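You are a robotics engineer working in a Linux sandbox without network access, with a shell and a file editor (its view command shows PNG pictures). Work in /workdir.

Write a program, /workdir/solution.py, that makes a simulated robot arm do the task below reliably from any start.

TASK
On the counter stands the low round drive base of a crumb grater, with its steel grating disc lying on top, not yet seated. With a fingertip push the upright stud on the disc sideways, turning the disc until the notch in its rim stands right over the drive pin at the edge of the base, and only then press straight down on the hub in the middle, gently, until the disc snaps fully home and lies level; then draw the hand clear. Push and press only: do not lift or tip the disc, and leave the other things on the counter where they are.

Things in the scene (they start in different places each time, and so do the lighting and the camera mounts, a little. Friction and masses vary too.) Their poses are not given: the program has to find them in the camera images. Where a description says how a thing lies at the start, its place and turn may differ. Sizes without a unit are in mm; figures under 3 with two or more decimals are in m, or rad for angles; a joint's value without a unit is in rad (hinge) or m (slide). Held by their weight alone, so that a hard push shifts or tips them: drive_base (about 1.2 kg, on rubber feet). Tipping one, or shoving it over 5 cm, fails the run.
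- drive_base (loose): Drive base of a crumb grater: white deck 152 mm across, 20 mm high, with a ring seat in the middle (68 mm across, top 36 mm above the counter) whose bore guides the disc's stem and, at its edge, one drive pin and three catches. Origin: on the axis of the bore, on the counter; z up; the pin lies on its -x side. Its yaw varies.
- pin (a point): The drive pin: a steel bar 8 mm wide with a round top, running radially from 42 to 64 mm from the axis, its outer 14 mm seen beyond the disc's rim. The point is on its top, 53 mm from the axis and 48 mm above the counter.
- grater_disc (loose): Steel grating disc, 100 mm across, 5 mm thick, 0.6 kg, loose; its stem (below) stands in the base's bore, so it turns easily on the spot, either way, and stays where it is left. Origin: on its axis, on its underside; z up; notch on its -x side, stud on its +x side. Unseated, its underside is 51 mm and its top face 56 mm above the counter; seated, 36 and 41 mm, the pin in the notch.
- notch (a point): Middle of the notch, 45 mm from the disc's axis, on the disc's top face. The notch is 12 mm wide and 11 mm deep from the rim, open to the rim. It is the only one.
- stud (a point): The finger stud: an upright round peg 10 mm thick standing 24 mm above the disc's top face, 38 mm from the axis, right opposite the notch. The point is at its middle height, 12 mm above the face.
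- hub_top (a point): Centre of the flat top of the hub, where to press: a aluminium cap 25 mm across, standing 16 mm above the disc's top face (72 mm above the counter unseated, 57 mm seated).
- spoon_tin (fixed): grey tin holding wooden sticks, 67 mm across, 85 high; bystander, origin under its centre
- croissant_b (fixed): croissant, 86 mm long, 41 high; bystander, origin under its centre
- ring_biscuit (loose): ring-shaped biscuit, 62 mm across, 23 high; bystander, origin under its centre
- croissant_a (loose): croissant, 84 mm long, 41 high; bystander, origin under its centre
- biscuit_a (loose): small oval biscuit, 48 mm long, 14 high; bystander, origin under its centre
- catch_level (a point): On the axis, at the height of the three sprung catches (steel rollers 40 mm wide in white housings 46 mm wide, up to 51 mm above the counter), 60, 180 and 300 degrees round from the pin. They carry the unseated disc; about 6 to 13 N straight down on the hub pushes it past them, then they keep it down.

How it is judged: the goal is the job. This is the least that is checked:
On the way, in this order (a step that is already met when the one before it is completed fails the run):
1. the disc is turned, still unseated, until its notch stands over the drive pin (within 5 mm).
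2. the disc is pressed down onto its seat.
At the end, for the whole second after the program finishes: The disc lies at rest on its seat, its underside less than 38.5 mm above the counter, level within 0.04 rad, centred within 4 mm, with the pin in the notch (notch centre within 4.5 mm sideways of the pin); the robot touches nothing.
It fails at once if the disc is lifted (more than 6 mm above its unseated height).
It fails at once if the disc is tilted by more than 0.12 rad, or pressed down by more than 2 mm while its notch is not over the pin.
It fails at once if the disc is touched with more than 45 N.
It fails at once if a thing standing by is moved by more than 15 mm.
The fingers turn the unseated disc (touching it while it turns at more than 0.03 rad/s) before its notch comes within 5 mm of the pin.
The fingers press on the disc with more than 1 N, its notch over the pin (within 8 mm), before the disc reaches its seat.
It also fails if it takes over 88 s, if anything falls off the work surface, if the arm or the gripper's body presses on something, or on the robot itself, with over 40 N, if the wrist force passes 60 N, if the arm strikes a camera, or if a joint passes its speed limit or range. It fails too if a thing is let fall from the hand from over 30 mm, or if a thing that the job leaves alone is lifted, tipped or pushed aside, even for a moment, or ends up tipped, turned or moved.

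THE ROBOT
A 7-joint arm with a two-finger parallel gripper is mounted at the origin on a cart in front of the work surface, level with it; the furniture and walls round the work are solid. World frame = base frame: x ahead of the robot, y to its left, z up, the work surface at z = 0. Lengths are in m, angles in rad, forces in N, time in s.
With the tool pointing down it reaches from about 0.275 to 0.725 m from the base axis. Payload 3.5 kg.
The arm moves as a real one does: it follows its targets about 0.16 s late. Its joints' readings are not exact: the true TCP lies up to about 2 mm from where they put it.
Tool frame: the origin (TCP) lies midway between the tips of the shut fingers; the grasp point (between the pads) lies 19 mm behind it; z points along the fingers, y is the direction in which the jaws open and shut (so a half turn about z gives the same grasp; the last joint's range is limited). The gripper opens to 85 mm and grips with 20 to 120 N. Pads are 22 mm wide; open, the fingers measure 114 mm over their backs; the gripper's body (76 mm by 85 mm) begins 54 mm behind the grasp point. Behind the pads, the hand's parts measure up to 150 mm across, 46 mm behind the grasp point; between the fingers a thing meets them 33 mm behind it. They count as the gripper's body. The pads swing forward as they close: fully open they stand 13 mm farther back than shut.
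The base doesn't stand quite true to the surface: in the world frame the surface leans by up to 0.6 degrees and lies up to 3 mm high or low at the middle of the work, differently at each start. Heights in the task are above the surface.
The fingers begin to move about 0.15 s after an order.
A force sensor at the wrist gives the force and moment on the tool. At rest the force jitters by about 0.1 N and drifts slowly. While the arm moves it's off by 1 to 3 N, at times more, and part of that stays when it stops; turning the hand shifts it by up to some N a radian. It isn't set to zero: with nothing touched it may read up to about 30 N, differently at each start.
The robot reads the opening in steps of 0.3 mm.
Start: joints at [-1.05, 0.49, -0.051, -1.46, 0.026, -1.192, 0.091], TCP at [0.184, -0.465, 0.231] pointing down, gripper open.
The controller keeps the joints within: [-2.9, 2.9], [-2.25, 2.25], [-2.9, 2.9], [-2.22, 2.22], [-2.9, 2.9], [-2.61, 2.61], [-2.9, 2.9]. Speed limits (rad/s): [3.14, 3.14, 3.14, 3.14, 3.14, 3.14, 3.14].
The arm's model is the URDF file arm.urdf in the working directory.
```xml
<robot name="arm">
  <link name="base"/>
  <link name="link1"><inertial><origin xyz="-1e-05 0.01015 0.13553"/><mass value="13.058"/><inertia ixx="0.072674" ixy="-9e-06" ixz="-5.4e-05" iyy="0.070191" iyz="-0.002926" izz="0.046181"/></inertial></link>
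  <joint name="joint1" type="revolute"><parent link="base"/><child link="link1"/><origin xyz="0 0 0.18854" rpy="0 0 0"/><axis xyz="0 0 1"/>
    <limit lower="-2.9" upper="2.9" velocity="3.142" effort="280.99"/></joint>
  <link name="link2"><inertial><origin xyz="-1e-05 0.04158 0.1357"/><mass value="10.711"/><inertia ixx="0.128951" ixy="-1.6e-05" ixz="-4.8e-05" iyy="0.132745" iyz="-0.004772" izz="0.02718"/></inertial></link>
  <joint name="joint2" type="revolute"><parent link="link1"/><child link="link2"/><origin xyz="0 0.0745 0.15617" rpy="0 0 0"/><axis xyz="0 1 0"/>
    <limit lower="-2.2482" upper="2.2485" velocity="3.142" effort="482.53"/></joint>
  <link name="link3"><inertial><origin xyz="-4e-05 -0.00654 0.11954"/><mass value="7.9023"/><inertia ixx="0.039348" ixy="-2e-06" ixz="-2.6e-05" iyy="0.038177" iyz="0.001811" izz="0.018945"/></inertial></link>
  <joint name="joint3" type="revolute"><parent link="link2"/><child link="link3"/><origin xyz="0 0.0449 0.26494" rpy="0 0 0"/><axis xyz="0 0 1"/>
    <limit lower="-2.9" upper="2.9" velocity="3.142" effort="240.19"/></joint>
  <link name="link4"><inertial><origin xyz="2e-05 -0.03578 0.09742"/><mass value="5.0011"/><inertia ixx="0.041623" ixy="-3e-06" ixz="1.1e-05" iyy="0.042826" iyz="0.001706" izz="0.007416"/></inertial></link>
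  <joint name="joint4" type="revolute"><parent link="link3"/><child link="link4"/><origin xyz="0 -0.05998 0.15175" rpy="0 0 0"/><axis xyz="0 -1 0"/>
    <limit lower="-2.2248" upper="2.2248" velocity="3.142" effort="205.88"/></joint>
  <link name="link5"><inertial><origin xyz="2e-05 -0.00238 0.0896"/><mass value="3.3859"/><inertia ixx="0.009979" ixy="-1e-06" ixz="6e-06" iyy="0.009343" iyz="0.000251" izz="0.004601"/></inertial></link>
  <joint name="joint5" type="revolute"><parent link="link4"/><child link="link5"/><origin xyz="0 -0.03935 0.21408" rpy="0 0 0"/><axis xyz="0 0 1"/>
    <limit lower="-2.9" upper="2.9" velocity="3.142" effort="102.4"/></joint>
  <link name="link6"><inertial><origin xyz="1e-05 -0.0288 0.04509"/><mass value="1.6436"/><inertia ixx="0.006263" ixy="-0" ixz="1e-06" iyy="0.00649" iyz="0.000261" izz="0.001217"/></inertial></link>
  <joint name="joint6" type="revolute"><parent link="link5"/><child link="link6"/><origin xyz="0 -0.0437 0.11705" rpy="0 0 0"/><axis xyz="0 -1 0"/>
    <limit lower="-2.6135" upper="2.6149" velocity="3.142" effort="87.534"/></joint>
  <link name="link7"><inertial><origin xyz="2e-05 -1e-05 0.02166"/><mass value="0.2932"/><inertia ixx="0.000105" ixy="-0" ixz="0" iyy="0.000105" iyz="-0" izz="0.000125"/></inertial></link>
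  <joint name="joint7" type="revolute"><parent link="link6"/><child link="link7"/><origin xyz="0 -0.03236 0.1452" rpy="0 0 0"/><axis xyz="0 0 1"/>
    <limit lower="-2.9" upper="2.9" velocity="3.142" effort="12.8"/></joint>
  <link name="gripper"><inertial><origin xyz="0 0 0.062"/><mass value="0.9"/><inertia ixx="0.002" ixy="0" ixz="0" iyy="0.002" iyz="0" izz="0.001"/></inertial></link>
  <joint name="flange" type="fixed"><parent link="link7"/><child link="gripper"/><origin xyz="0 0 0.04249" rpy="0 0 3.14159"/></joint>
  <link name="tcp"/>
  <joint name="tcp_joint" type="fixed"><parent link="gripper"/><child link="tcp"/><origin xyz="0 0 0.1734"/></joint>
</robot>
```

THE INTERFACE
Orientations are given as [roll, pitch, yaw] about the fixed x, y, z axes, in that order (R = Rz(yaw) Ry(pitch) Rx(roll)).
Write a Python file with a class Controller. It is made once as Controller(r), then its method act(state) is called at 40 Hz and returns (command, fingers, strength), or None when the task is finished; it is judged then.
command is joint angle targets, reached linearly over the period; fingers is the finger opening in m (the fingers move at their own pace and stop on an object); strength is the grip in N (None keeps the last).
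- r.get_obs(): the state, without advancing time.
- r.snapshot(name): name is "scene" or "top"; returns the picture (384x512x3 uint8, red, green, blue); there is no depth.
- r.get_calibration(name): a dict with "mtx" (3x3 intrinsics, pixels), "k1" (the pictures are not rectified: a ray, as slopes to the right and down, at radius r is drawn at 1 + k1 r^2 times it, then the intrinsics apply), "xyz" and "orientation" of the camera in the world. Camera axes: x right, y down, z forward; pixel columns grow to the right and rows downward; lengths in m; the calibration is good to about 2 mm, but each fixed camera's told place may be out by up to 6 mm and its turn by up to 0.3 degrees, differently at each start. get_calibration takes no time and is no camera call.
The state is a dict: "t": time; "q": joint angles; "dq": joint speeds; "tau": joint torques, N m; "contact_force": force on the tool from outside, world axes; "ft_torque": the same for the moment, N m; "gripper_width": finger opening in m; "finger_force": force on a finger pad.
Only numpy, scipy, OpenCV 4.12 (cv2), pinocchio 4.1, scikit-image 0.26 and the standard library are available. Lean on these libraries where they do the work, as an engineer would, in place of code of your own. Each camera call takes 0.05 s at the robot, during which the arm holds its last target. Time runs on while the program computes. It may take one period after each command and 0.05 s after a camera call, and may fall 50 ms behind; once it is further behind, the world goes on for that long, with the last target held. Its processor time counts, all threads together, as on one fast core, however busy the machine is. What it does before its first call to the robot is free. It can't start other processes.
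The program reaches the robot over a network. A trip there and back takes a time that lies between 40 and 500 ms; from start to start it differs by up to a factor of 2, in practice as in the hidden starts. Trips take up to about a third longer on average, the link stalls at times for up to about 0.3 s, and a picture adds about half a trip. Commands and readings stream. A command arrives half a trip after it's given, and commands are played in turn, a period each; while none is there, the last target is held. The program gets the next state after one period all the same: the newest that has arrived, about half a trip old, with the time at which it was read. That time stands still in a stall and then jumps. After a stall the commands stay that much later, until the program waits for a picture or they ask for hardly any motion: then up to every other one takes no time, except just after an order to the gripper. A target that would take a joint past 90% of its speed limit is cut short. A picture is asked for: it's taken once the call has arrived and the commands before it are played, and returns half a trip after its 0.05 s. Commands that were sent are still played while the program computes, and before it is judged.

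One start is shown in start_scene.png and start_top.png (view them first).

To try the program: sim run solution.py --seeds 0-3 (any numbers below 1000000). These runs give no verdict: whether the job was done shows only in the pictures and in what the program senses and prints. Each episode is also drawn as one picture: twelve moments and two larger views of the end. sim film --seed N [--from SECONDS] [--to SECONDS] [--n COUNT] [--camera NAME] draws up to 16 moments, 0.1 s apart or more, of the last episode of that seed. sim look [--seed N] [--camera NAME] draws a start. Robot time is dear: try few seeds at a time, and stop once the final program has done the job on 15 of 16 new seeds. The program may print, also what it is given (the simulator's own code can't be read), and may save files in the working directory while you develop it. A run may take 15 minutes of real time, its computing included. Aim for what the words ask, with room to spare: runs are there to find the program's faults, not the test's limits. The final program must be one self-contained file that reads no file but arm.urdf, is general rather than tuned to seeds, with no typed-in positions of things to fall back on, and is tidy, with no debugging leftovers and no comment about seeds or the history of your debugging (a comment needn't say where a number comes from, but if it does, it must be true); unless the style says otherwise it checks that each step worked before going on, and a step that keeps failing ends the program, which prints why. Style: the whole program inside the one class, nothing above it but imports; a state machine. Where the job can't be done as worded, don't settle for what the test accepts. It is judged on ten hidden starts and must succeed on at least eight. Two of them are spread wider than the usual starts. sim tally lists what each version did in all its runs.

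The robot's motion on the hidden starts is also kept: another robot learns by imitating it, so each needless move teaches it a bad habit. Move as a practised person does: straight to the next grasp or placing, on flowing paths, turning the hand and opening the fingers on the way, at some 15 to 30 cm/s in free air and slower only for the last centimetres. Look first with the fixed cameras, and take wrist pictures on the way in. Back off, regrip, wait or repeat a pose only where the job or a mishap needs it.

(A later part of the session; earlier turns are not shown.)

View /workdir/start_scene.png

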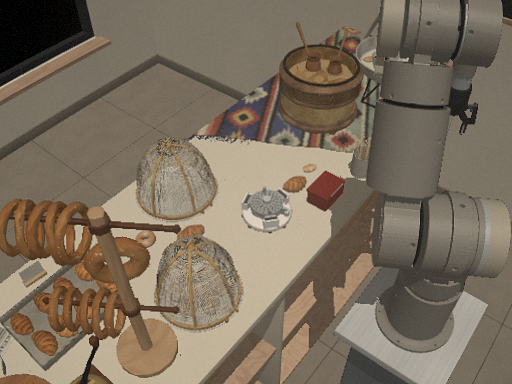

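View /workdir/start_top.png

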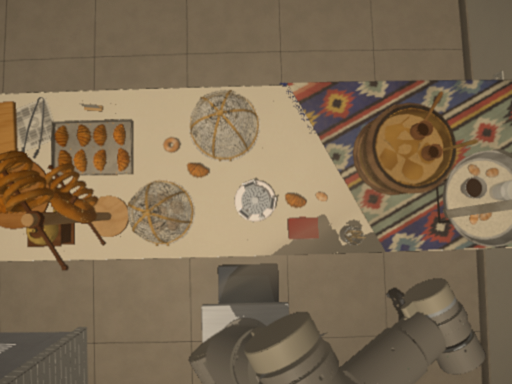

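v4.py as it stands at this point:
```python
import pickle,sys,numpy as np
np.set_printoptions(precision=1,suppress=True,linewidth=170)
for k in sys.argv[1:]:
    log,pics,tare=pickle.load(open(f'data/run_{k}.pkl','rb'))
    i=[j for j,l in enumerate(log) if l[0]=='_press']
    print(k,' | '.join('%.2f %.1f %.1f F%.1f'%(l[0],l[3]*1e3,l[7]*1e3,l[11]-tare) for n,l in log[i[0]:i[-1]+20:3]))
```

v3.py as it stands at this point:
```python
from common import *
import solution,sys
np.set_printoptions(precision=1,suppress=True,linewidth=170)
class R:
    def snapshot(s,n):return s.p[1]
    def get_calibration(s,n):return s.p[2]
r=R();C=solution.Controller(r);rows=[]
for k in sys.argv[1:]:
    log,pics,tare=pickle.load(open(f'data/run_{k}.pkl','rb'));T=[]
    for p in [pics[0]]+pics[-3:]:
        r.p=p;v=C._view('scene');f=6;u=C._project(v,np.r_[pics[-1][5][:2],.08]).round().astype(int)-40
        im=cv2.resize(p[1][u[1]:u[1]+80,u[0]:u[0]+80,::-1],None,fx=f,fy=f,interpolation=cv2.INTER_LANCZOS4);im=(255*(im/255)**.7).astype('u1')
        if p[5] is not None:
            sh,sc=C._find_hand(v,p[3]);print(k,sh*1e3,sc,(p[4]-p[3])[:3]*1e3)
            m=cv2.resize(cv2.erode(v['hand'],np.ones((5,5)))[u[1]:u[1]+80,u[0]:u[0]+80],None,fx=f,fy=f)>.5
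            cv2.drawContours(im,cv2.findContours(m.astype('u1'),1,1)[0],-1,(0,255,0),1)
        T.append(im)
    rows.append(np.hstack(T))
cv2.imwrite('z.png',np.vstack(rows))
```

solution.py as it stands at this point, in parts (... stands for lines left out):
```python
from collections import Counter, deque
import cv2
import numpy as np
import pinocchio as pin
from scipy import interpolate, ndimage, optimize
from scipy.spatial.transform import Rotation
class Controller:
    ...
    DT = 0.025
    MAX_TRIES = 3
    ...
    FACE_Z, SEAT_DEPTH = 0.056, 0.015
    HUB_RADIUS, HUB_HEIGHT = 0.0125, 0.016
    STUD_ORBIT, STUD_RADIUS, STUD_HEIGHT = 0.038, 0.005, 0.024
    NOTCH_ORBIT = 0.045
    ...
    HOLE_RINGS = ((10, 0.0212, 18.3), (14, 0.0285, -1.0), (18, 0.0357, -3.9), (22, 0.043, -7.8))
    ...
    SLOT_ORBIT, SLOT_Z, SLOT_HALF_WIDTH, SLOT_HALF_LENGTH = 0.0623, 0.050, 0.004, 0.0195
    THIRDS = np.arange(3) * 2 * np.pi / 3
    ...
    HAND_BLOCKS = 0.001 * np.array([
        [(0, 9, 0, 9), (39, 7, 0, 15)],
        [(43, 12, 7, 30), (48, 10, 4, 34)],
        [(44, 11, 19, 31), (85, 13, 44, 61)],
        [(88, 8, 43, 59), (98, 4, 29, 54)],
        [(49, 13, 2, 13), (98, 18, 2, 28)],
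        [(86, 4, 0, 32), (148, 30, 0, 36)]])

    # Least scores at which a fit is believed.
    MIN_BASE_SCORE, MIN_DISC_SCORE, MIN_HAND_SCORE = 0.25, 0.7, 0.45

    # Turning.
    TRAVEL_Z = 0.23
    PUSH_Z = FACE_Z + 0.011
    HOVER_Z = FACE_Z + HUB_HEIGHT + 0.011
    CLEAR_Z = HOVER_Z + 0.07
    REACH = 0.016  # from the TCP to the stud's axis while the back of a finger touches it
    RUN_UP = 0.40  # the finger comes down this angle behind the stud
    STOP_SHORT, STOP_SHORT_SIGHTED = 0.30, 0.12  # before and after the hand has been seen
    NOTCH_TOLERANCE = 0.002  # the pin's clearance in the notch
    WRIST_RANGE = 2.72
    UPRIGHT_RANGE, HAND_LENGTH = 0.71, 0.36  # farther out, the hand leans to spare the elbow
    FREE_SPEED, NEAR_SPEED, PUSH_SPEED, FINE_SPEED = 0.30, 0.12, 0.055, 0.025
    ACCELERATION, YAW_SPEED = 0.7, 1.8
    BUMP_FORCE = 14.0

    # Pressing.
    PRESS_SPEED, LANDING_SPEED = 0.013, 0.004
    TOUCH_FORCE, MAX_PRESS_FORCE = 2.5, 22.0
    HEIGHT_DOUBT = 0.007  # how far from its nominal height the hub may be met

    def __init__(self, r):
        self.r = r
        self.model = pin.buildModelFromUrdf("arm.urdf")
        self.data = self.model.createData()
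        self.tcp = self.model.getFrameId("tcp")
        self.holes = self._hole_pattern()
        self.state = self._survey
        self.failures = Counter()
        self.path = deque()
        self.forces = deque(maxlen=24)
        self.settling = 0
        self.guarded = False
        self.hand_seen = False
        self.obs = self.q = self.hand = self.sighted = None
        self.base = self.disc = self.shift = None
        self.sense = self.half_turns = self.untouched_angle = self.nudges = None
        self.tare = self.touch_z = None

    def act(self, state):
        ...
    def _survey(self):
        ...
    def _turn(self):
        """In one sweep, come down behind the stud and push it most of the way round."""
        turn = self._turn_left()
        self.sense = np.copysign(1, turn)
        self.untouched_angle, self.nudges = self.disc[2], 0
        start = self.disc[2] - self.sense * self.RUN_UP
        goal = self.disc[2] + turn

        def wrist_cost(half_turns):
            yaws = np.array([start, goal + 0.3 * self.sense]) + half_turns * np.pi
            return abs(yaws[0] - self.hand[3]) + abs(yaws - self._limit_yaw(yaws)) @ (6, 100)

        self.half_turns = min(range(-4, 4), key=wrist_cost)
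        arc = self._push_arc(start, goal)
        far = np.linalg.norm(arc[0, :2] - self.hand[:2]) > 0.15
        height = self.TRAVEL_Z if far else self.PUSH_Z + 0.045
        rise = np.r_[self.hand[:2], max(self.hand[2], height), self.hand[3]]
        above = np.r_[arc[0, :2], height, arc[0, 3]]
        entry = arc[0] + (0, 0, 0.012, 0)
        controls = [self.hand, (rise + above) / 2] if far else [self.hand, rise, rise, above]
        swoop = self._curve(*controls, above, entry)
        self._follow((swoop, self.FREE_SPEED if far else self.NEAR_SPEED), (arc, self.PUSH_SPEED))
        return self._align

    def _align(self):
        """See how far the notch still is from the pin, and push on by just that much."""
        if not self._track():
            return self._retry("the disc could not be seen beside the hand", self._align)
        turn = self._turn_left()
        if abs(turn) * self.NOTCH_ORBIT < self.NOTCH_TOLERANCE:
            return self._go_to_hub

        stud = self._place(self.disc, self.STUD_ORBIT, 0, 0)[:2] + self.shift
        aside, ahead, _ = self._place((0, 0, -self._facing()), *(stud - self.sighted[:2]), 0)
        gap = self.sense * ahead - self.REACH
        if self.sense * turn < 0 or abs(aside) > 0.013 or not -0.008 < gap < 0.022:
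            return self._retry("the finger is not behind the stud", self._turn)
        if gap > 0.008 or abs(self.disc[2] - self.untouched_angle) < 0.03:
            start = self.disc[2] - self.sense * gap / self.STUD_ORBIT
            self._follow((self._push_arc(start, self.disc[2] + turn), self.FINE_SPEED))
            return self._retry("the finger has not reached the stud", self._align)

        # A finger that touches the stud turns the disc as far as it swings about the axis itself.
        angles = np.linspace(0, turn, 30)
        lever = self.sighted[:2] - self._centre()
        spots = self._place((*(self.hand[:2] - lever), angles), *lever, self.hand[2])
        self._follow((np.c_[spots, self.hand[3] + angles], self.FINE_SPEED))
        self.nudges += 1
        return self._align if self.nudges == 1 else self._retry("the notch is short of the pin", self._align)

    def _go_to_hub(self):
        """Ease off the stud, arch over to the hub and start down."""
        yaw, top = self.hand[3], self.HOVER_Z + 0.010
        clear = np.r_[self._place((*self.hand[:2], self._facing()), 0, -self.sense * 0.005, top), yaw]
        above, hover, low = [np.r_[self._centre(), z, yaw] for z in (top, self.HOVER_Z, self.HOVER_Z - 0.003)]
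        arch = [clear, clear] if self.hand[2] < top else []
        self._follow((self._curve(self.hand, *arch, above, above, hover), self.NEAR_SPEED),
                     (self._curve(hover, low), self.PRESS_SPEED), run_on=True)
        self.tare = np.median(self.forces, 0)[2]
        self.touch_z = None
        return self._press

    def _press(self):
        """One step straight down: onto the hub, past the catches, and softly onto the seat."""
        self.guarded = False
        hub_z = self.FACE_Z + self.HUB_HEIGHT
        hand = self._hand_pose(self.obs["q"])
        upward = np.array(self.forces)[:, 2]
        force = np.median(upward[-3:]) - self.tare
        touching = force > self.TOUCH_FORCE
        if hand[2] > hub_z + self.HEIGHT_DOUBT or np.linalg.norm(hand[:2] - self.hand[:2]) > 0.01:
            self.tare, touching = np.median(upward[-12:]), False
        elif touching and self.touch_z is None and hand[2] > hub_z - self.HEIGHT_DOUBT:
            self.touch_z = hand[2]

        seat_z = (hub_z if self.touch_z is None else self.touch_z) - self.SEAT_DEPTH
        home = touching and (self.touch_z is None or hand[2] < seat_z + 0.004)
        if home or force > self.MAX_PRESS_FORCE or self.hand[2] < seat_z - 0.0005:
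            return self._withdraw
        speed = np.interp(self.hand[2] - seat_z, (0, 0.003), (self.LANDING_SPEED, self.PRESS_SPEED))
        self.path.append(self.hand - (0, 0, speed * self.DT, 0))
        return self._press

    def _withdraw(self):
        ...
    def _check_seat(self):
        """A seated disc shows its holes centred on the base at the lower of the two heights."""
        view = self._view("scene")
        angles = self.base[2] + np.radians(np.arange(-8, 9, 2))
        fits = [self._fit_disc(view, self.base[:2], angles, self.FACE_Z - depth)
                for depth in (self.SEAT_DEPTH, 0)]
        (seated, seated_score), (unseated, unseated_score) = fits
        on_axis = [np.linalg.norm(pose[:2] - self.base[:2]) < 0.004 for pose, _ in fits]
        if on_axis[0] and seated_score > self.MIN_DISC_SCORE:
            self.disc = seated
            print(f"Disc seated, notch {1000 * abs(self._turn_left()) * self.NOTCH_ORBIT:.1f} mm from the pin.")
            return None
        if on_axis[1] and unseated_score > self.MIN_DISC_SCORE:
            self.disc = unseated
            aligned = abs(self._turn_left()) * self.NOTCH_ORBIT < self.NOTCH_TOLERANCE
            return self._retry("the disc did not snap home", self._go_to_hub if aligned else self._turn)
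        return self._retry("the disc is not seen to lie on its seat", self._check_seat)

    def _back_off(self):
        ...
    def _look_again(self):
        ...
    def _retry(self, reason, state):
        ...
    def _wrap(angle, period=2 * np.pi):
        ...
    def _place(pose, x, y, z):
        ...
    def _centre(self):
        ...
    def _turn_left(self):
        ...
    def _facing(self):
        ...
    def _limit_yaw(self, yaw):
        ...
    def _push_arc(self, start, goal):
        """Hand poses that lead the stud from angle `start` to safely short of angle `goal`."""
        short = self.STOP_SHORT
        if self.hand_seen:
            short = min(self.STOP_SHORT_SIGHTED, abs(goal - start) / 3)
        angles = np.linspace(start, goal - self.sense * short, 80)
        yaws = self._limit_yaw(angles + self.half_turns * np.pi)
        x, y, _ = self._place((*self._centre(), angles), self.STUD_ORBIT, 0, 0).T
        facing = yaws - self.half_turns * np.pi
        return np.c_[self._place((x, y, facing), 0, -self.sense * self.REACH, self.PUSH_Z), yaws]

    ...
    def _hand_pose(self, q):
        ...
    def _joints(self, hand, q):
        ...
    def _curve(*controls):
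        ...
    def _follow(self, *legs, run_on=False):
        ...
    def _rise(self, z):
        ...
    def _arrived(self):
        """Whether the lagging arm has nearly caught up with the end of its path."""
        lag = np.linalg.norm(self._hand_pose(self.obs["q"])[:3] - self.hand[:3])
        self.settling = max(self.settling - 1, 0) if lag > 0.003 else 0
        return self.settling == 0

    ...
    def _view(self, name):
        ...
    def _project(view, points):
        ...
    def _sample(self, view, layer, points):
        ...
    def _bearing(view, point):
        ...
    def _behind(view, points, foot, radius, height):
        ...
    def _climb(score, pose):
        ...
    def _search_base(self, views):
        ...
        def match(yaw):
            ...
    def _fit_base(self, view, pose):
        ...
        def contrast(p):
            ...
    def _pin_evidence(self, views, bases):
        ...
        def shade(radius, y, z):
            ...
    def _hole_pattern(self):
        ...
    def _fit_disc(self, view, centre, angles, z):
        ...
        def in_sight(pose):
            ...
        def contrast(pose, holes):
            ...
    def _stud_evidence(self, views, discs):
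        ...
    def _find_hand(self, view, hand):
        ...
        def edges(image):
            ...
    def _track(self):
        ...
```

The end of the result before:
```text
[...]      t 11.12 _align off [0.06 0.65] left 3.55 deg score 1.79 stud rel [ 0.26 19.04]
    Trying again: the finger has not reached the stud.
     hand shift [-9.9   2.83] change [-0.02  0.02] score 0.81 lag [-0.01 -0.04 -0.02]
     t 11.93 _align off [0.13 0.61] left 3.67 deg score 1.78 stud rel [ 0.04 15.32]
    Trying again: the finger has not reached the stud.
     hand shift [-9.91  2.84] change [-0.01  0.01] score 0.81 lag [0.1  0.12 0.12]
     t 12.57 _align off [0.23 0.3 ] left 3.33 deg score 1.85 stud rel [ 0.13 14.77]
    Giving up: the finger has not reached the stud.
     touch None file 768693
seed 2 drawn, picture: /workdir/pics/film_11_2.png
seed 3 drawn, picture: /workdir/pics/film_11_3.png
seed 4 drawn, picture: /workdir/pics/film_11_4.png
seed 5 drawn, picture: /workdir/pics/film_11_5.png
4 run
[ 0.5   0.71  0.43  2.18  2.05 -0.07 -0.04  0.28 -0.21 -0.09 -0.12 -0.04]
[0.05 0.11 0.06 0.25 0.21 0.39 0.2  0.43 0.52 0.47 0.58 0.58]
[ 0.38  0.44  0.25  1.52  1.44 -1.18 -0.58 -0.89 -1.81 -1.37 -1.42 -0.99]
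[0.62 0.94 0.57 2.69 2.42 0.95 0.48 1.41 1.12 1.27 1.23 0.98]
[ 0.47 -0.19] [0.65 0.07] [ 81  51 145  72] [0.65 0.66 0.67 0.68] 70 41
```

```bash
cd /workdir; cat > v5.py <<'E'
import pickle,sys,numpy as np
np.set_printoptions(precision=1,suppress=True,linewidth=170)
k,a,b=sys.argv[1],float(sys.argv[2]),float(sys.argv[3])
log,pics,tare=pickle.load(open(f'data/run_{k}.pkl','rb'));L=[l for n,l in log if a<l[0]<b];print(k)
for l in L[::2]: print('%.2f'%l[0],l[1:4]*1e3,l[5:8]*1e3,'yaw lag %.1f'%np.degrees((l[8]-l[4]+np.pi)%(2*np.pi)-np.pi),l[9:12]-L[-1][9:12])
E
python3 v5.py 742577 3.9 6.05; python3 v5.py 768693 4.15 6.2; python3 v4.py 742577 758910;python3 v3.py 742577 758910 775069
```

View /workdir/z.png

```text
742577
3.92 [551.4 -23.   67. ] [549.8  -7.1  67.2] yaw lag 20.2 [-0.8  1.2  1.2]
3.98 [551.3 -23.9  67. ] [550.6  -9.6  67.2] yaw lag 17.7 [0.1 1.8 0.6]
4.03 [551.3 -24.2  67. ] [551.4 -12.1  67.3] yaw lag 14.4 [ 1.4  1.4 -0.1]
4.08 [551.3 -24.3  67. ] [551.9 -14.9  67.4] yaw lag 10.8 [ 1.9  0.7 -0.2]
4.12 [551.3 -24.3  67. ] [552.  -17.4  67.5] yaw lag 7.5 [0.2 0.5 0.6]
4.17 [551.3 -24.3  67. ] [551.9 -19.6  67.4] yaw lag 4.9 [-0.7  0.7  0.6]
4.22 [551.3 -24.3  67. ] [551.8 -21.1  67.4] yaw lag 3.0 [0.7 0.5 0.4]
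4.48 [551.3 -24.3  67. ] [551.8 -22.7  67.3] yaw lag 0.4 [0.8 1.  1.5]
4.53 [551.3 -24.6  67. ] [551.5 -22.8  67.1] yaw lag 0.6 [-0.3  1.1  1.1]
4.58 [551.3 -25.2  67. ] [551.4 -23.1  67. ] yaw lag 1.3 [0.6 0.9 1.4]
4.63 [551.3 -26.1  67. ] [551.3 -23.5  67. ] yaw lag 2.5 [0.5 0.8 1.4]
4.68 [551.2 -27.3  67. ] [551.3 -23.8  66.9] yaw lag 3.9 [0.5 0.7 1.5]
4.73 [551.2 -28.6  67. ] [551.3 -24.   67. ] yaw lag 5.3 [0.7 0.8 1.5]
4.78 [551.  -29.8  67. ] [551.3 -24.2  67. ] yaw lag 6.6 [0.5 1.1 1.1]
4.83 [550.9 -31.1  67. ] [551.4 -24.6  67. ] yaw lag 7.6 [0.7 1.3 1.2]
4.88 [550.7 -32.3  67. ] [551.4 -25.4  67. ] yaw lag 8.2 [0.8 0.7 1.4]
4.93 [550.5 -33.5  67. ] [551.3 -26.5  67. ] yaw lag 8.6 [0.1 0.7 0.9]
4.98 [550.3 -34.7  67. ] [551.2 -27.7  67. ] yaw lag 8.8 [ 0.2  0.3 -0. ]
5.03 [550. -36.  67.] [551.2 -29.   67. ] yaw lag 8.9 [-0.2  0.6  0.4]
5.08 [549.7 -37.2  67. ] [551.1 -30.2  67. ] yaw lag 9.0 [0.4 0.5 0.2]
5.13 [549.3 -38.4  67. ] [551.  -31.4  67. ] yaw lag 9.0 [0.  0.1 0.7]
5.18 [548.9 -39.6  67. ] [550.9 -32.6  67. ] yaw lag 9.1 [0.1 0.2 0.4]
5.23 [548.5 -40.7  67. ] [550.8 -33.9  67. ] yaw lag 9.1 [0.2 0.8 0.5]
5.28 [548.1 -41.9  67. ] [550.7 -35.   67. ] yaw lag 9.1 [-0.1  0.7  0.9]
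5.33 [547.6 -43.1  67. ] [550.6 -36.2  66.9] yaw lag 9.1 [-0.1  0.8  0.6]
5.38 [547.1 -44.2  67. ] [550.1 -37.5  66.8] yaw lag 9.0 [0.  0.9 0.9]
5.43 [546.7 -45.1  67. ] [549.6 -38.7  66.6] yaw lag 8.8 [0.1 0.7 1.9]
5.48 [546.4 -45.7  67. ] [549.1 -39.9  66.2] yaw lag 8.1 [-0.1  0.6  1.5]
5.53 [546.2 -46.   67. ] [548.5 -41.1  66. ] yaw lag 6.9 [-0.3  0.4  1.8]
5.58 [546.2 -46.1  67. ] [548.1 -42.3  66. ] yaw lag 5.4 [-0.5  1.   2. ]
5.63 [546.2 -46.1  67. ] [547.7 -43.4  66. ] yaw lag 4.0 [0.  0.4 1.6]
5.89 [546.2 -46.1  67.1] [546.2 -46.1  66.3] yaw lag 0.3 [ 0.1 -0.2  0.9]
5.94 [546.2 -46.1  67.5] [546.2 -46.1  66.5] yaw lag 0.2 [-0.2 -0.1  0.4]
5.99 [546.2 -46.1  68.8] [546.1 -46.1  66.6] yaw lag 0.1 [-0.1 -0.1  0.2]
6.04 [546.2 -46.1  71.4] [546.1 -46.1  66.7] yaw lag 0.1 [0. 0. 0.]
768693
4.17 [587.  -36.9  67. ] [580.1 -21.9  67.1] yaw lag 20.5 [-2.  -0.1  0.3]
4.22 [587.  -36.9  67. ] [581.7 -24.1  67.1] yaw lag 16.8 [-1.   0.1  0.2]
4.28 [587.  -36.9  67. ] [583.2 -26.5  67.1] yaw lag 13.0 [-1.6  0.8  0.1]
4.33 [587.  -36.9  67. ] [584.7 -29.2  67. ] yaw lag 9.0 [-0.4  0.5  0.8]
4.38 [587.  -36.9  67. ] [585.5 -31.   67. ] yaw lag 6.5 [ 0.3 -0.2  0.3]
4.42 [587.  -36.9  67. ] [586.3 -32.8  67. ] yaw lag 4.1 [0.  0.1 0.5]
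4.47 [587.  -36.9  67. ] [586.7 -34.   67. ] yaw lag 2.5 [-0.8  0.7 -0.2]
4.84 [587. -37.  67.] [587.  -35.7  66.9] yaw lag 0.3 [-1.1  0.5  0.3]
4.88 [587.1 -37.4  67. ] [587.1 -35.8  66.9] yaw lag 0.7 [-1.1  0.5  0.2]
4.94 [587.2 -38.2  67. ] [587.1 -35.9  66.9] yaw lag 1.6 [-1.   0.5  0.4]
4.99 [587.4 -39.2  67. ] [587.1 -36.   66.9] yaw lag 2.9 [-1.   0.5  0.3]
5.03 [587.6 -40.4  67. ] [587.1 -36.2  66.9] yaw lag 4.4 [-0.8  0.6  0.3]
5.09 [587.7 -41.7  67. ] [587.  -36.5  66.9] yaw lag 5.9 [-0.7  0.6  0.2]
5.14 [587.9 -42.9  67. ] [587.1 -36.8  67. ] yaw lag 7.2 [-0.4  0.5  0.3]
5.19 [587.9 -44.2  67. ] [587.1 -37.   67. ] yaw lag 8.3 [-0.3  0.5  0.2]
5.24 [588.  -45.4  67. ] [587.3 -37.5  67. ] yaw lag 9.1 [-0.6  0.5  0.3]
5.28 [588.  -46.7  67. ] [587.4 -38.2  67. ] yaw lag 9.7 [-0.1  0.5  0.1]
5.34 [588.  -47.9  67. ] [587.7 -39.5  67. ] yaw lag 9.8 [-0.   1.1 -0.6]
5.38 [588.  -49.2  67. ] [587.8 -40.5  67. ] yaw lag 10.3 [-0.1  0.8 -0.5]
5.43 [587.9 -50.4  67. ] [588.  -41.6  67. ] yaw lag 10.5 [-0.   0.3 -0.3]
5.48 [587.8 -51.6  67. ] [588.1 -42.7  67. ] yaw lag 10.6 [ 0.2  0.5 -0.2]
5.53 [587.7 -52.7  67. ] [588.2 -43.9  67. ] yaw lag 10.4 [ 0.3  0.5 -0.5]
5.58 [587.6 -53.5  67. ] [588.3 -45.2  67. ] yaw lag 9.9 [ 0.7  0.5 -0.2]
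5.64 [587.5 -53.9  67. ] [588.3 -46.7  67. ] yaw lag 8.7 [-0.3  0.3 -0. ]
5.68 [587.5 -54.1  67. ] [588.2 -47.8  67. ] yaw lag 7.6 [ 0.1 -0.1  0.1]
5.74 [587.5 -54.1  67. ] [588.2 -49.2  67. ] yaw lag 5.9 [0.2 0.8 0.1]
5.79 [587.5 -54.1  67. ] [588.2 -50.5  67. ] yaw lag 4.4 [0.4 0.1 0.5]
5.83 [587.5 -54.1  67. ] [588.1 -51.5  67. ] yaw lag 3.3 [ 0.  -0.   0.7]
6.19 [587.5 -54.1  67.2] [587.7 -54.1  67.1] yaw lag 0.1 [0. 0. 0.]
742577 8.47 67.0 67.1 F0.6 | 8.76 67.4 67.1 F0.3 | 8.83 69.6 67.1 F0.5 | 8.91 74.8 67.1 F0.4 | 8.98 81.9 67.1 F0.3 | 9.06 87.8 67.3 F-0.1 | 9.13 90.8 69.8 F-1.4 | 9.21 91.7 76.2 F-1.2 | 9.28 90.8 83.7 F0.5 | 9.36 88.0 89.0 F1.3 | 9.43 84.7 91.2 F1.1 | 9.51 82.6 91.4 F-0.0 | 9.58 81.5 89.9 F-0.0 | 9.66 80.5 87.8 F0.2 | 9.73 79.5 85.7 F0.1 | 9.81 78.6 83.3 F-0.3 | 9.88 77.6 81.7 F-0.2 | 9.96 76.6 80.6 F0.1 | 10.03 75.6 79.6 F0.4 | 10.11 74.7 78.5 F0.1 | 10.18 73.7 77.5 F0.2 | 10.26 72.7 76.5 F0.4 | 10.33 71.7 75.5 F0.1 | 10.41 70.8 74.5 F0.3 | 10.48 69.8 73.5 F0.1 | 10.56 68.8 72.5 F0.1 | 10.63 67.8 71.5 F-0.2 | 10.71 66.9 70.7 F6.1 | 10.78 65.9 70.3 F7.7 | 10.86 64.9 69.2 F4.0 | 10.93 63.9 67.9 F1.1 | 11.01 63.0 66.6 F0.3 | 11.08 62.0 65.5 F0.4 | 11.16 61.0 64.6 F0.4 | 11.23 60.0 63.7 F0.3 | 11.31 59.1 62.8 F0.4 | 11.38 58.1 61.8 F0.1 | 11.46 57.3 60.8 F0.3 | 11.53 56.7 59.9 F0.1 | 11.61 56.2 58.9 F0.1 | 11.68 55.9 58.0 F0.0 | 11.76 55.6 57.3 F0.3 | 11.83 55.3 56.8 F6.6 | 11.91 55.4 56.8 F11.2 | 11.98 56.8 56.8 F15.0 | 12.06 61.0 56.7 F18.3 | 12.13 68.9 56.7 F18.8 | 12.21 80.8 56.7 F18.7 | 12.28 96.3 57.0 F0.2
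758910 5.97 67.0 67.0 F0.3 | 6.35 67.4 67.0 F0.4 | 6.42 69.6 67.1 F0.3 | 6.50 74.8 67.1 F0.3 | 6.57 81.8 67.1 F0.5 | 6.64 87.7 67.1 F0.5 | 6.72 90.8 67.2 F-0.2 | 6.80 91.7 69.7 F-1.5 | 6.88 90.9 76.7 F-0.8 | 6.95 88.2 84.6 F0.1 | 7.02 84.9 89.2 F0.8 | 7.10 82.7 91.7 F-0.0 | 7.17 81.6 92.3 F0.0 | 7.25 80.6 91.1 F0.2 | 7.32 79.6 88.8 F0.1 | 7.32 78.6 88.8 F0.1 | 7.47 77.7 84.6 F0.4 | 7.54 76.7 83.1 F-0.3 | 7.62 75.7 82.0 F0.0 | 7.69 74.7 80.9 F-0.1 | 7.78 73.8 79.7 F-0.1 | 7.84 72.8 78.7 F0.1 | 7.92 71.8 77.6 F0.1 | 8.00 70.8 76.5 F0.1 | 8.07 69.9 75.5 F0.1 | 8.15 68.9 74.5 F0.1 | 8.22 67.9 73.6 F-0.1 | 8.29 66.9 72.6 F0.2 | 8.37 66.0 71.6 F0.2 | 8.44 65.0 70.6 F0.1 | 8.52 64.0 69.6 F0.1 | 8.60 63.0 68.7 F5.8 | 8.68 62.1 68.3 F8.1 | 8.74 61.1 67.5 F5.5 | 8.82 60.1 66.1 F1.8 | 8.90 59.1 64.6 F-0.3 | 8.97 58.2 63.5 F-0.3 | 9.04 57.2 62.5 F-0.0 | 9.12 56.2 61.6 F-0.1 | 9.19 55.4 60.7 F0.1 | 9.27 54.7 59.8 F0.0 | 9.34 54.2 58.8 F0.1 | 9.43 53.8 57.7 F0.1 | 9.49 53.5 56.9 F0.1 | 9.57 53.2 56.0 F0.3 | 9.64 53.2 55.2 F0.0 | 9.72 53.9 54.8 F5.8 | 9.79 57.0 54.7 F11.5 | 9.88 63.7 54.7 F14.7 | 9.94 74.3 54.7 F18.1 | 10.02 88.7 54.6 F18.4
742577 [ 4.6 -9.2] 0.63963443 [-1.  -1.3 -0.4]
742577 [  2.3 -10.2] 0.6707799 [-0.3 -0.1  0.1]
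742577 [  3.5 -11.3] 0.75314903 [-0.8 -0.2 -1.2]
758910 [-6.9  2.8] 0.7064592 [-0.5  1.  -0.1]
758910 [-9.   2.9] 0.7383372 [0.5 0.6 0. ]
758910 [-6.3  2.4] 0.833292 [-0.5 -0.1 -0.8]
775069 [-3.4  0.1] 0.83224714 [ 0.   1.4 -0.1]
775069 [-3.8  0.7] 0.7663945 [ 0.2  0.2 -0.8]
775069 [-2.   0.2] 0.8195035 [-0.6  0.5 -1.3]
```

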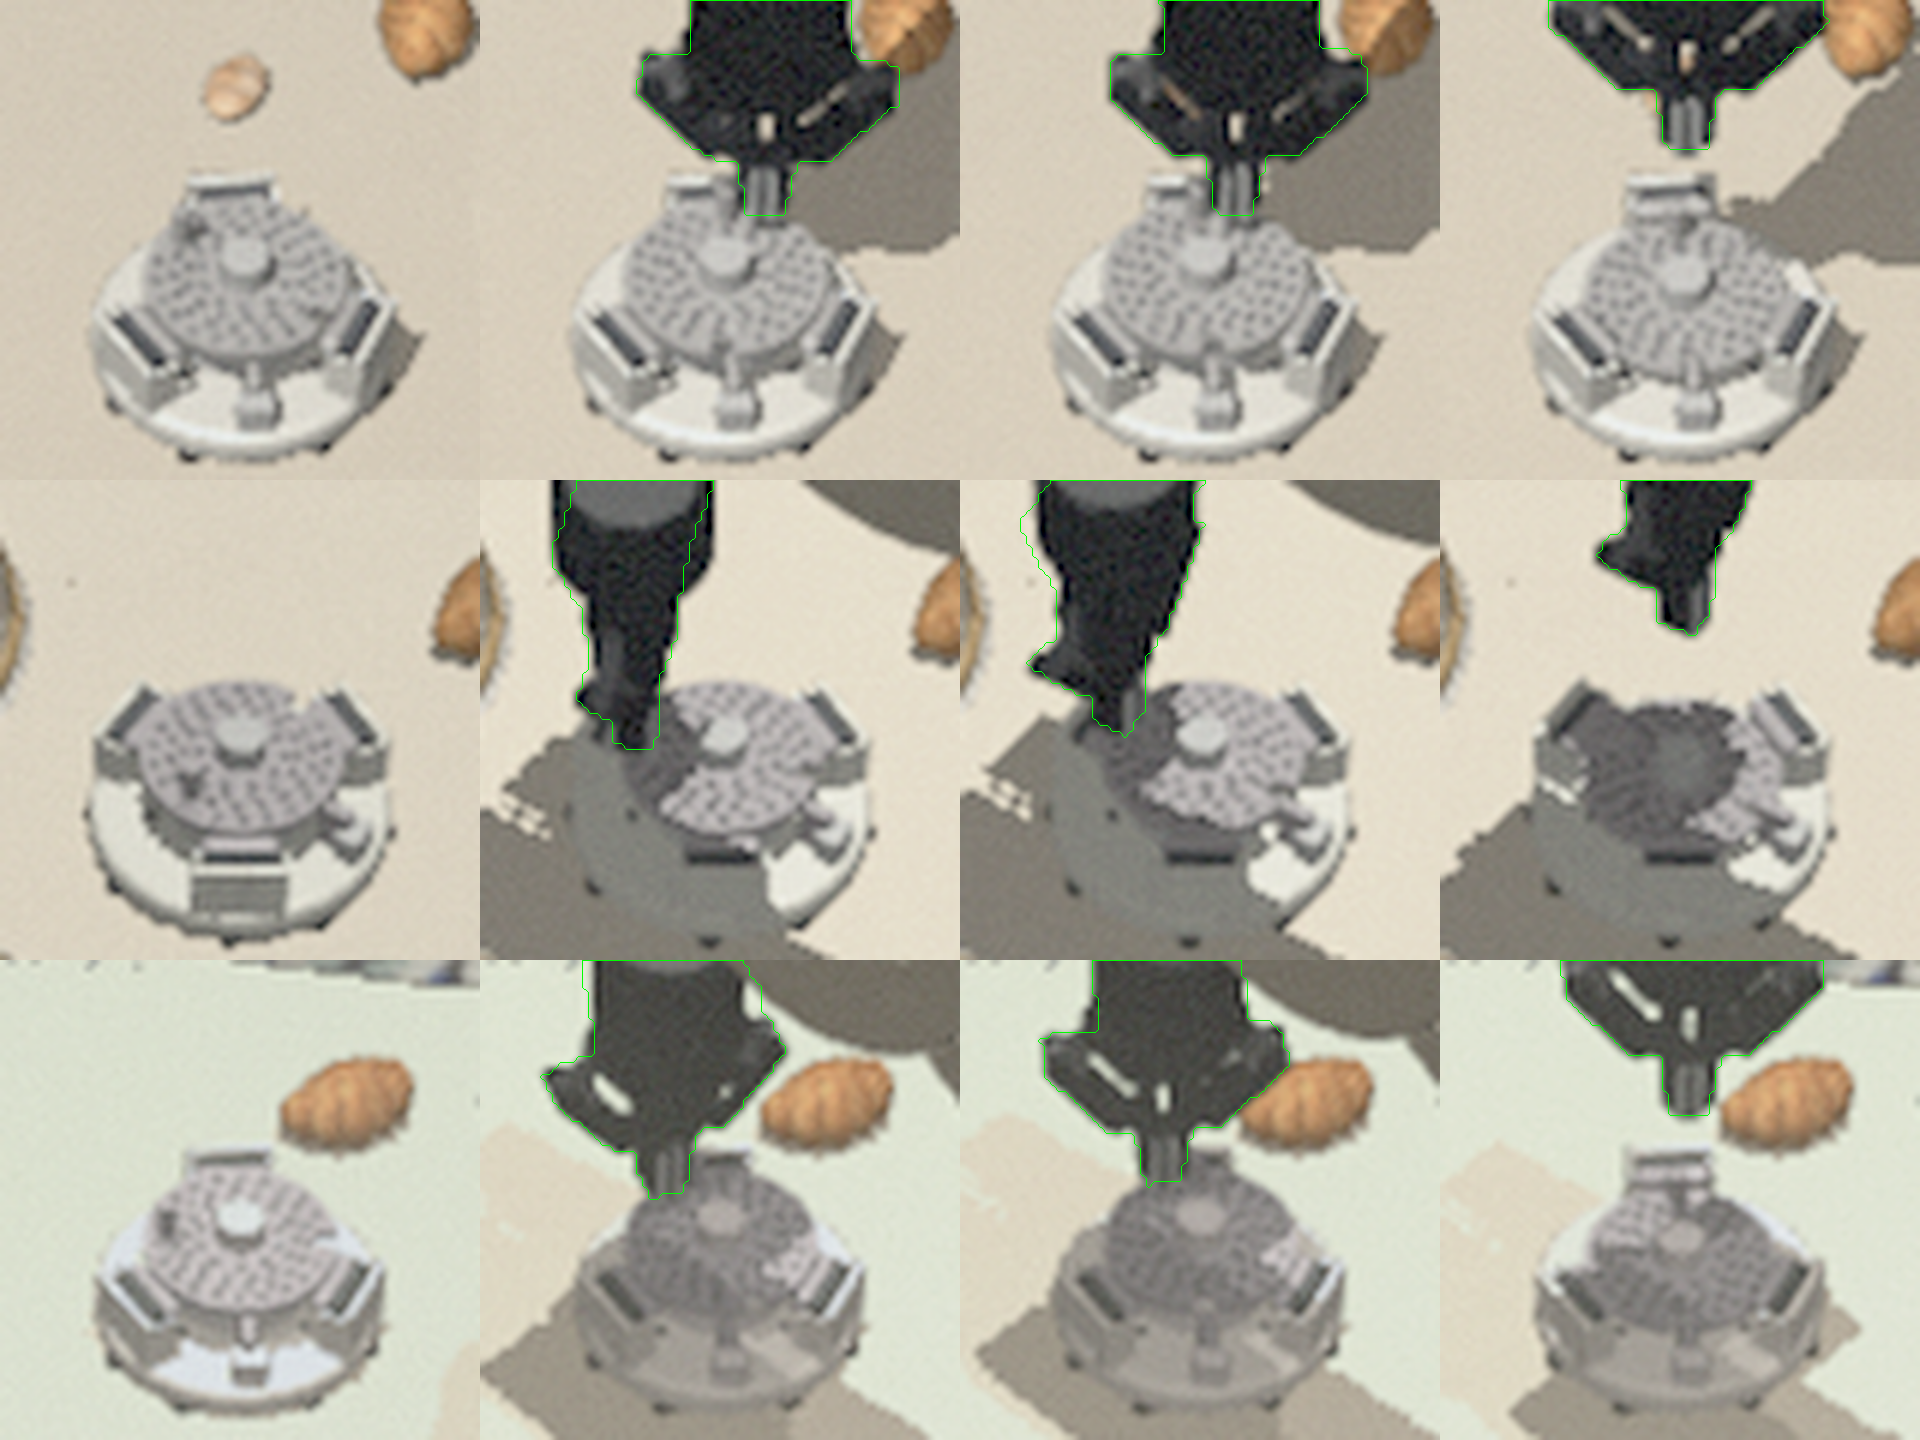

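```bash
cd /workdir; head -8 ed.py > edh.py; cat edh.py - > ed2.py <<'E'
between("        if self.sense * turn < 0 or","    def _go_to_hub",'''        if self.sense * turn < 0 or abs(aside) > 0.014 or not -0.015 < gap < 0.02:
            return self._retry("the finger is not behind the stud", self._turn)

        # The disc turns about as far as the finger swings round the axis. Aim a little short,
        # since going too far means coming back from the stud's other side.
        stood_still = abs(self.disc[2] - before) < 0.015
        slack = max(gap - 0.002, 0) + 0.0012 * stood_still
        angles = np.linspace(0, self.NUDGE_SHARE * turn + self.sense * slack / self.STUD_ORBIT, 30)
        spots = self._place((*self._centre(), angles), *(self.sighted[:2] - self._centre()), self.hand[2])
        spots[:, :2] += np.linspace(self.hand[:2] - self.sighted[:2], 0, len(angles))
        self._follow((np.c_[spots, self.hand[3] + angles], self.FINE_SPEED))
        self.nudges += 1
        return self._align if self.nudges <= 2 else self._retry("the notch is short of the pin", self._align)

''')
rep('''        if not self._track():
            return self._retry("the disc could not be seen beside''','''        before = self.disc[2]
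        if not self._track():
            return self._retry("the disc could not be seen beside''')
rep("self.untouched_angle, self.nudges = self.disc[2], 0","self.nudges = 0")
rep(" = self.untouched_angle","")
rep("REACH = 0.016","REACH = 0.019");rep("RUN_UP = 0.40","RUN_UP = 0.36");rep("0.30, 0.12  # before","0.20, 0.04  # before")
rep("    NOTCH_TOLERANCE =","    NUDGE_SHARE = 0.91\n    NOTCH_TOLERANCE =")
between("        short = self.STOP_SHORT\n","        angles = np.linspace(start","        short = self.STOP_SHORT_SIGHTED if self.hand_seen else self.STOP_SHORT\n")
rep("self.touch_z) - self.SEAT_DEPTH","self.touch_z) - self.STROKE");rep("self.hand[2] < seat_z - 0.0005","self.hand[2] < seat_z")
rep("    HEIGHT_DOUBT =","    STROKE = 0.014  # from the first felt touch down to the seat\n    HEIGHT_DOUBT =")
rep("0.013, 0.004","0.015, 0.005")
rep("0.25, 0.7, 0.45","0.25, 0.9, 0.45")
rep("if on_axis[0] and seated_score > self.MIN_DISC_SCORE:","if on_axis[0] and seated_score > max(unseated_score, self.MIN_DISC_SCORE):")
rep("lag > 0.003 else","lag > 0.0025 else")
open('solution.py','w').write(s)
E
python3 ed2.py; cat solution.py dbg_tail.py > dbg.py; sim run dbg.py --seeds 2,5,14,20,72,70 | grep -v drawn
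```

```text
seed 2: ran (11.22 s, 0.07 s of it while the program computed)
  peaks (forces smoothed over 0.04 s; joint_speed as a share of its limit): {'wrist_N': 6.67, 'joint_speed': 0.38}
  printed:
     t 0.00 base [ 0.5  -0.01  5.46] turn -50 shift [ 5.64 -6.12]
     hand shift [  0.83 -10.42] change [-4.81 -4.3 ] score 0.78 lag [0.68 1.51 0.31]
     t 4.38 _align off [-0.19 -0.07] left 26.79 deg score 1.99 stud rel [-2.56 17.03]
     hand shift [  2.82 -10.7 ] change [ 1.99 -0.27] score 0.74 lag [-0.43  0.05 -1.  ]
     t 5.63 _align off [-0.14  0.22] left -2.40 deg score 2.35 stud rel [-0.59 18.03]
     t 9.67 _check_seat off [ 0.5  -0.42] left -0.70 deg score 2.15 stud rel [ 0.07 16.68]
     t 9.67 _check_seat off [-3.55 -0.96] left -0.36 deg score 0.74 stud rel [-1.54 20.24]
    Disc seated, notch 0.5 mm from the pin.
     touch 0.0706500070280148 file 742577
seed 5: ran (11.76 s, 0.07 s of it while the program computed)
  peaks (forces smoothed over 0.04 s; joint_speed as a share of its limit): {'wrist_N': 5.5, 'joint_speed': 0.38}
  printed:
     t 0.00 base [ 0.55 -0.05  5.86] turn -47 shift [-3.13  0.1 ]
     hand shift [-9.93  2.8 ] change [-6.8   2.71] score 0.79 lag [ 0.14  1.15 -0.05]
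     t 4.58 _align off [-0.04  0.01] left 20.01 deg score 1.81 stud rel [-7.58 13.41]
     hand shift [-10.38   2.57] change [-0.45 -0.23] score 0.82 lag [0.23 0.12 0.02]
     t 5.85 _align off [-0.25 -0.09] left -1.66 deg score 1.73 stud rel [-7.83 16.54]
     t 10.08 _check_seat off [ 0.6  -0.54] left -0.83 deg score 1.60 stud rel [-6.93 15.93]
     t 10.08 _check_seat off [-1.01  0.98] left -1.56 deg score 0.71 stud rel [-9.05 15.95]
    Disc seated, notch 0.7 mm from the pin.
     touch 0.07030182268039625 file 768693
seed 14: ran (11.02 s, 0.09 s of it while the program computed)
  peaks (forces smoothed over 0.04 s; joint_speed as a share of its limit): {'wrist_N': 6.37, 'joint_speed': 0.42}
  printed:
     t 0.00 base [0.48 0.05 0.72] turn 117 shift [-1.67 -1.17]
     hand shift [-3.27 -4.24] change [-1.6  -3.07] score 0.85 lag [-0.27 -0.12 -0.01]
     t 5.23 _align off [0.04 0.09] left 2.14 deg score 2.42 stud rel [-3.04 23.31]
     t 9.38 _check_seat off [ 0.41 -0.94] left 0.20 deg score 2.26 stud rel [-3.45 23.51]
     t 9.38 _check_seat off [-3.85 -1.06] left -0.68 deg score 0.82 stud rel [-7.34 26.08]
    Disc seated, notch 0.2 mm from the pin.
     touch 0.07029222813767735 file 770626
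seed 20: ran (14.92 s, 0.07 s of it while the program computed)
  peaks (forces smoothed over 0.04 s; joint_speed as a share of its limit): {'wrist_N': 5.37, 'joint_speed': 0.39}
  printed:
     t 0.00 base [0.54 0.01 0.04] turn 38 shift [-1.47  0.76]
     hand shift [-3.8  10.88] change [-2.32 10.12] score 0.83 lag [-0.07 -0.12  0.2 ]
     t 4.03 _align off [-0.27  0.61] left 21.55 deg score 2.20 stud rel [-4.85 22.64]
     hand shift [-4.27 11.28] change [-0.48  0.41] score 0.82 lag [-0.44 -0.04 -0.27]
     t 5.34 _align off [-0.06  0.51] left -2.70 deg score 2.24 stud rel [-4.38 24.35]
    Trying again: the finger is not behind the stud.
     t 5.34 base [0.54 0.01 0.04] turn -3 shift [-4.27 11.28]
     hand shift [-3.62  8.76] change [ 0.65 -2.52] score 0.78 lag [-0.66  0.13 -0.54]
     t 7.45 _align off [-0.12  0.47] left 3.03 deg score 2.32 stud rel [ 1.03 21.28]
     hand shift [-4.06  9.29] change [-0.44  0.53] score 0.80 lag [-0.01 -0.2   0.1 ]
     t 8.08 _align off [-0.   0.4] left 3.15 deg score 2.33 stud rel [ 0.52 17.24]
     hand shift [-4.5   9.82] change [-0.44  0.53] score 0.80 lag [-0.1   0.43 -0.13]
     t 8.74 _align off [-0.13  0.46] left 2.99 deg score 2.30 stud rel [-0.37 14.16]
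    Trying again: the notch is short of the pin.
     hand shift [-4.51  9.85] change [-0.01  0.03] score 0.81 lag [ 0.11  0.38 -0.06]
     t 9.38 _align off [-0.02 -0.08] left -0.92 deg score 2.30 stud rel [-0.31 14.63]
     t 13.36 _check_seat off [ 0.57 -0.95] left -0.27 deg score 2.05 stud rel [ 0.34 14.98]
     t 13.36 _check_seat off [-0.18 -2.34] left 3.97 deg score 0.23 stud rel [-0.83 13.74]
    Disc seated, notch 0.2 mm from the pin.
     touch 0.07119304050466518 file 765257
seed 72: ran (7.97 s, 0.07 s of it while the program computed)
  peaks (forces smoothed over 0.04 s; joint_speed as a share of its limit): {'wrist_N': 2.74, 'joint_speed': 0.39}
  printed:
     t 0.00 base [ 0.65 -0.18  5.52] turn -49 shift [ 6.72 -5.77]
     hand shift [ 2.26 -6.98] change [-4.46 -1.21] score 0.51 lag [ 0.13  0.39 -0.05]
     t 4.63 _align off [-0.67 -0.01] left 21.76 deg score 0.85 stud rel [-4.2  16.38]
    Trying again: the disc could not be seen beside the hand.
     hand shift [ 3.22 -7.26] change [ 0.96 -0.28] score 0.53 lag [ 0.09  0.09 -0.03]
     t 4.63 _align off [-0.4 -0.3] left 20.79 deg score 0.86 stud rel [-2.86 16.56]
    Trying again: the disc could not be seen beside the hand.
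     hand shift [ 4.18 -7.54] change [ 0.96 -0.28] score 0.54 lag [ 0.08  0.01 -0.04]
     t 4.63 _align off [ 0.66 -0.27] left 22.21 deg score 0.88 stud rel [-1.23 14.7 ]
    Trying again: the disc could not be seen beside the hand.
     hand shift [ 4.18 -7.54] change [ 0. -0.] score 0.54 lag [ 0.08  0.   -0.  ]
     t 4.63 _align off [ 0.21 -0.62] left 21.39 deg score 0.90 stud rel [-1.33 15.76]
    Giving up: the disc could not be seen beside the hand.
     touch None file 776149
seed 70: ran (15.98 s, 0.07 s of it while the program computed)
  peaks (forces smoothed over 0.04 s; joint_speed as a share of its limit): {'wrist_N': 7.43, 'joint_speed': 0.53}
  printed:
     t 0.00 base [ 0.47 -0.03  0.93] turn -35 shift [-0.48 -2.88]
     hand shift [-3.64 -6.16] change [-3.15 -3.28] score 0.69 lag [-0.05  0.82  0.22]
     t 4.10 _align off [0.05 0.11] left 27.27 deg score 2.04 stud rel [-6.35  7.6 ]
     hand shift [-5.9 -6.4] change [-2.26 -0.24] score 0.78 lag [ 0.32  1.09 -0.06]
     t 5.62 _align off [-0.06 -0.09] left 10.10 deg score 2.24 stud rel [-11.1    2.28]
    Trying again: the finger is not behind the stud.
     t 5.62 base [ 0.47 -0.03  0.93] turn -10 shift [-5.9 -6.4]
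     hand shift [-5.5  -6.87] change [ 0.4  -0.47] score 0.69 lag [-0.27 -0.19  0.18]
     t 7.99 _align off [-0.03  0.88] left 11.41 deg score 2.14 stud rel [ 0.48 13.15]
     hand shift [-5.5  -7.69] change [ 0.01 -0.82] score 0.78 lag [-0.33  0.09 -0.1 ]
     t 8.98 _align off [0.39 0.47] left 8.67 deg score 2.14 stud rel [-1.05  9.69]
     hand shift [-5.92 -5.6 ] change [-0.42  2.1 ] score 0.80 lag [-0.01  0.34 -0.06]
     t 9.90 _align off [0.25 0.22] left 1.52 deg score 2.34 stud rel [-0.73  7.68]
     t 14.29 _check_seat off [ 0.26 -0.46] left -0.01 deg score 2.15 stud rel [-0.84  9.2 ]
     t 14.29 _check_seat off [-0.95  0.82] left 0.87 deg score 0.70 stud rel [-1.19  6.9 ]
    Disc seated, notch 0.0 mm from the pin.
     touch 0.06755724164769031 file 767314
6 run
```

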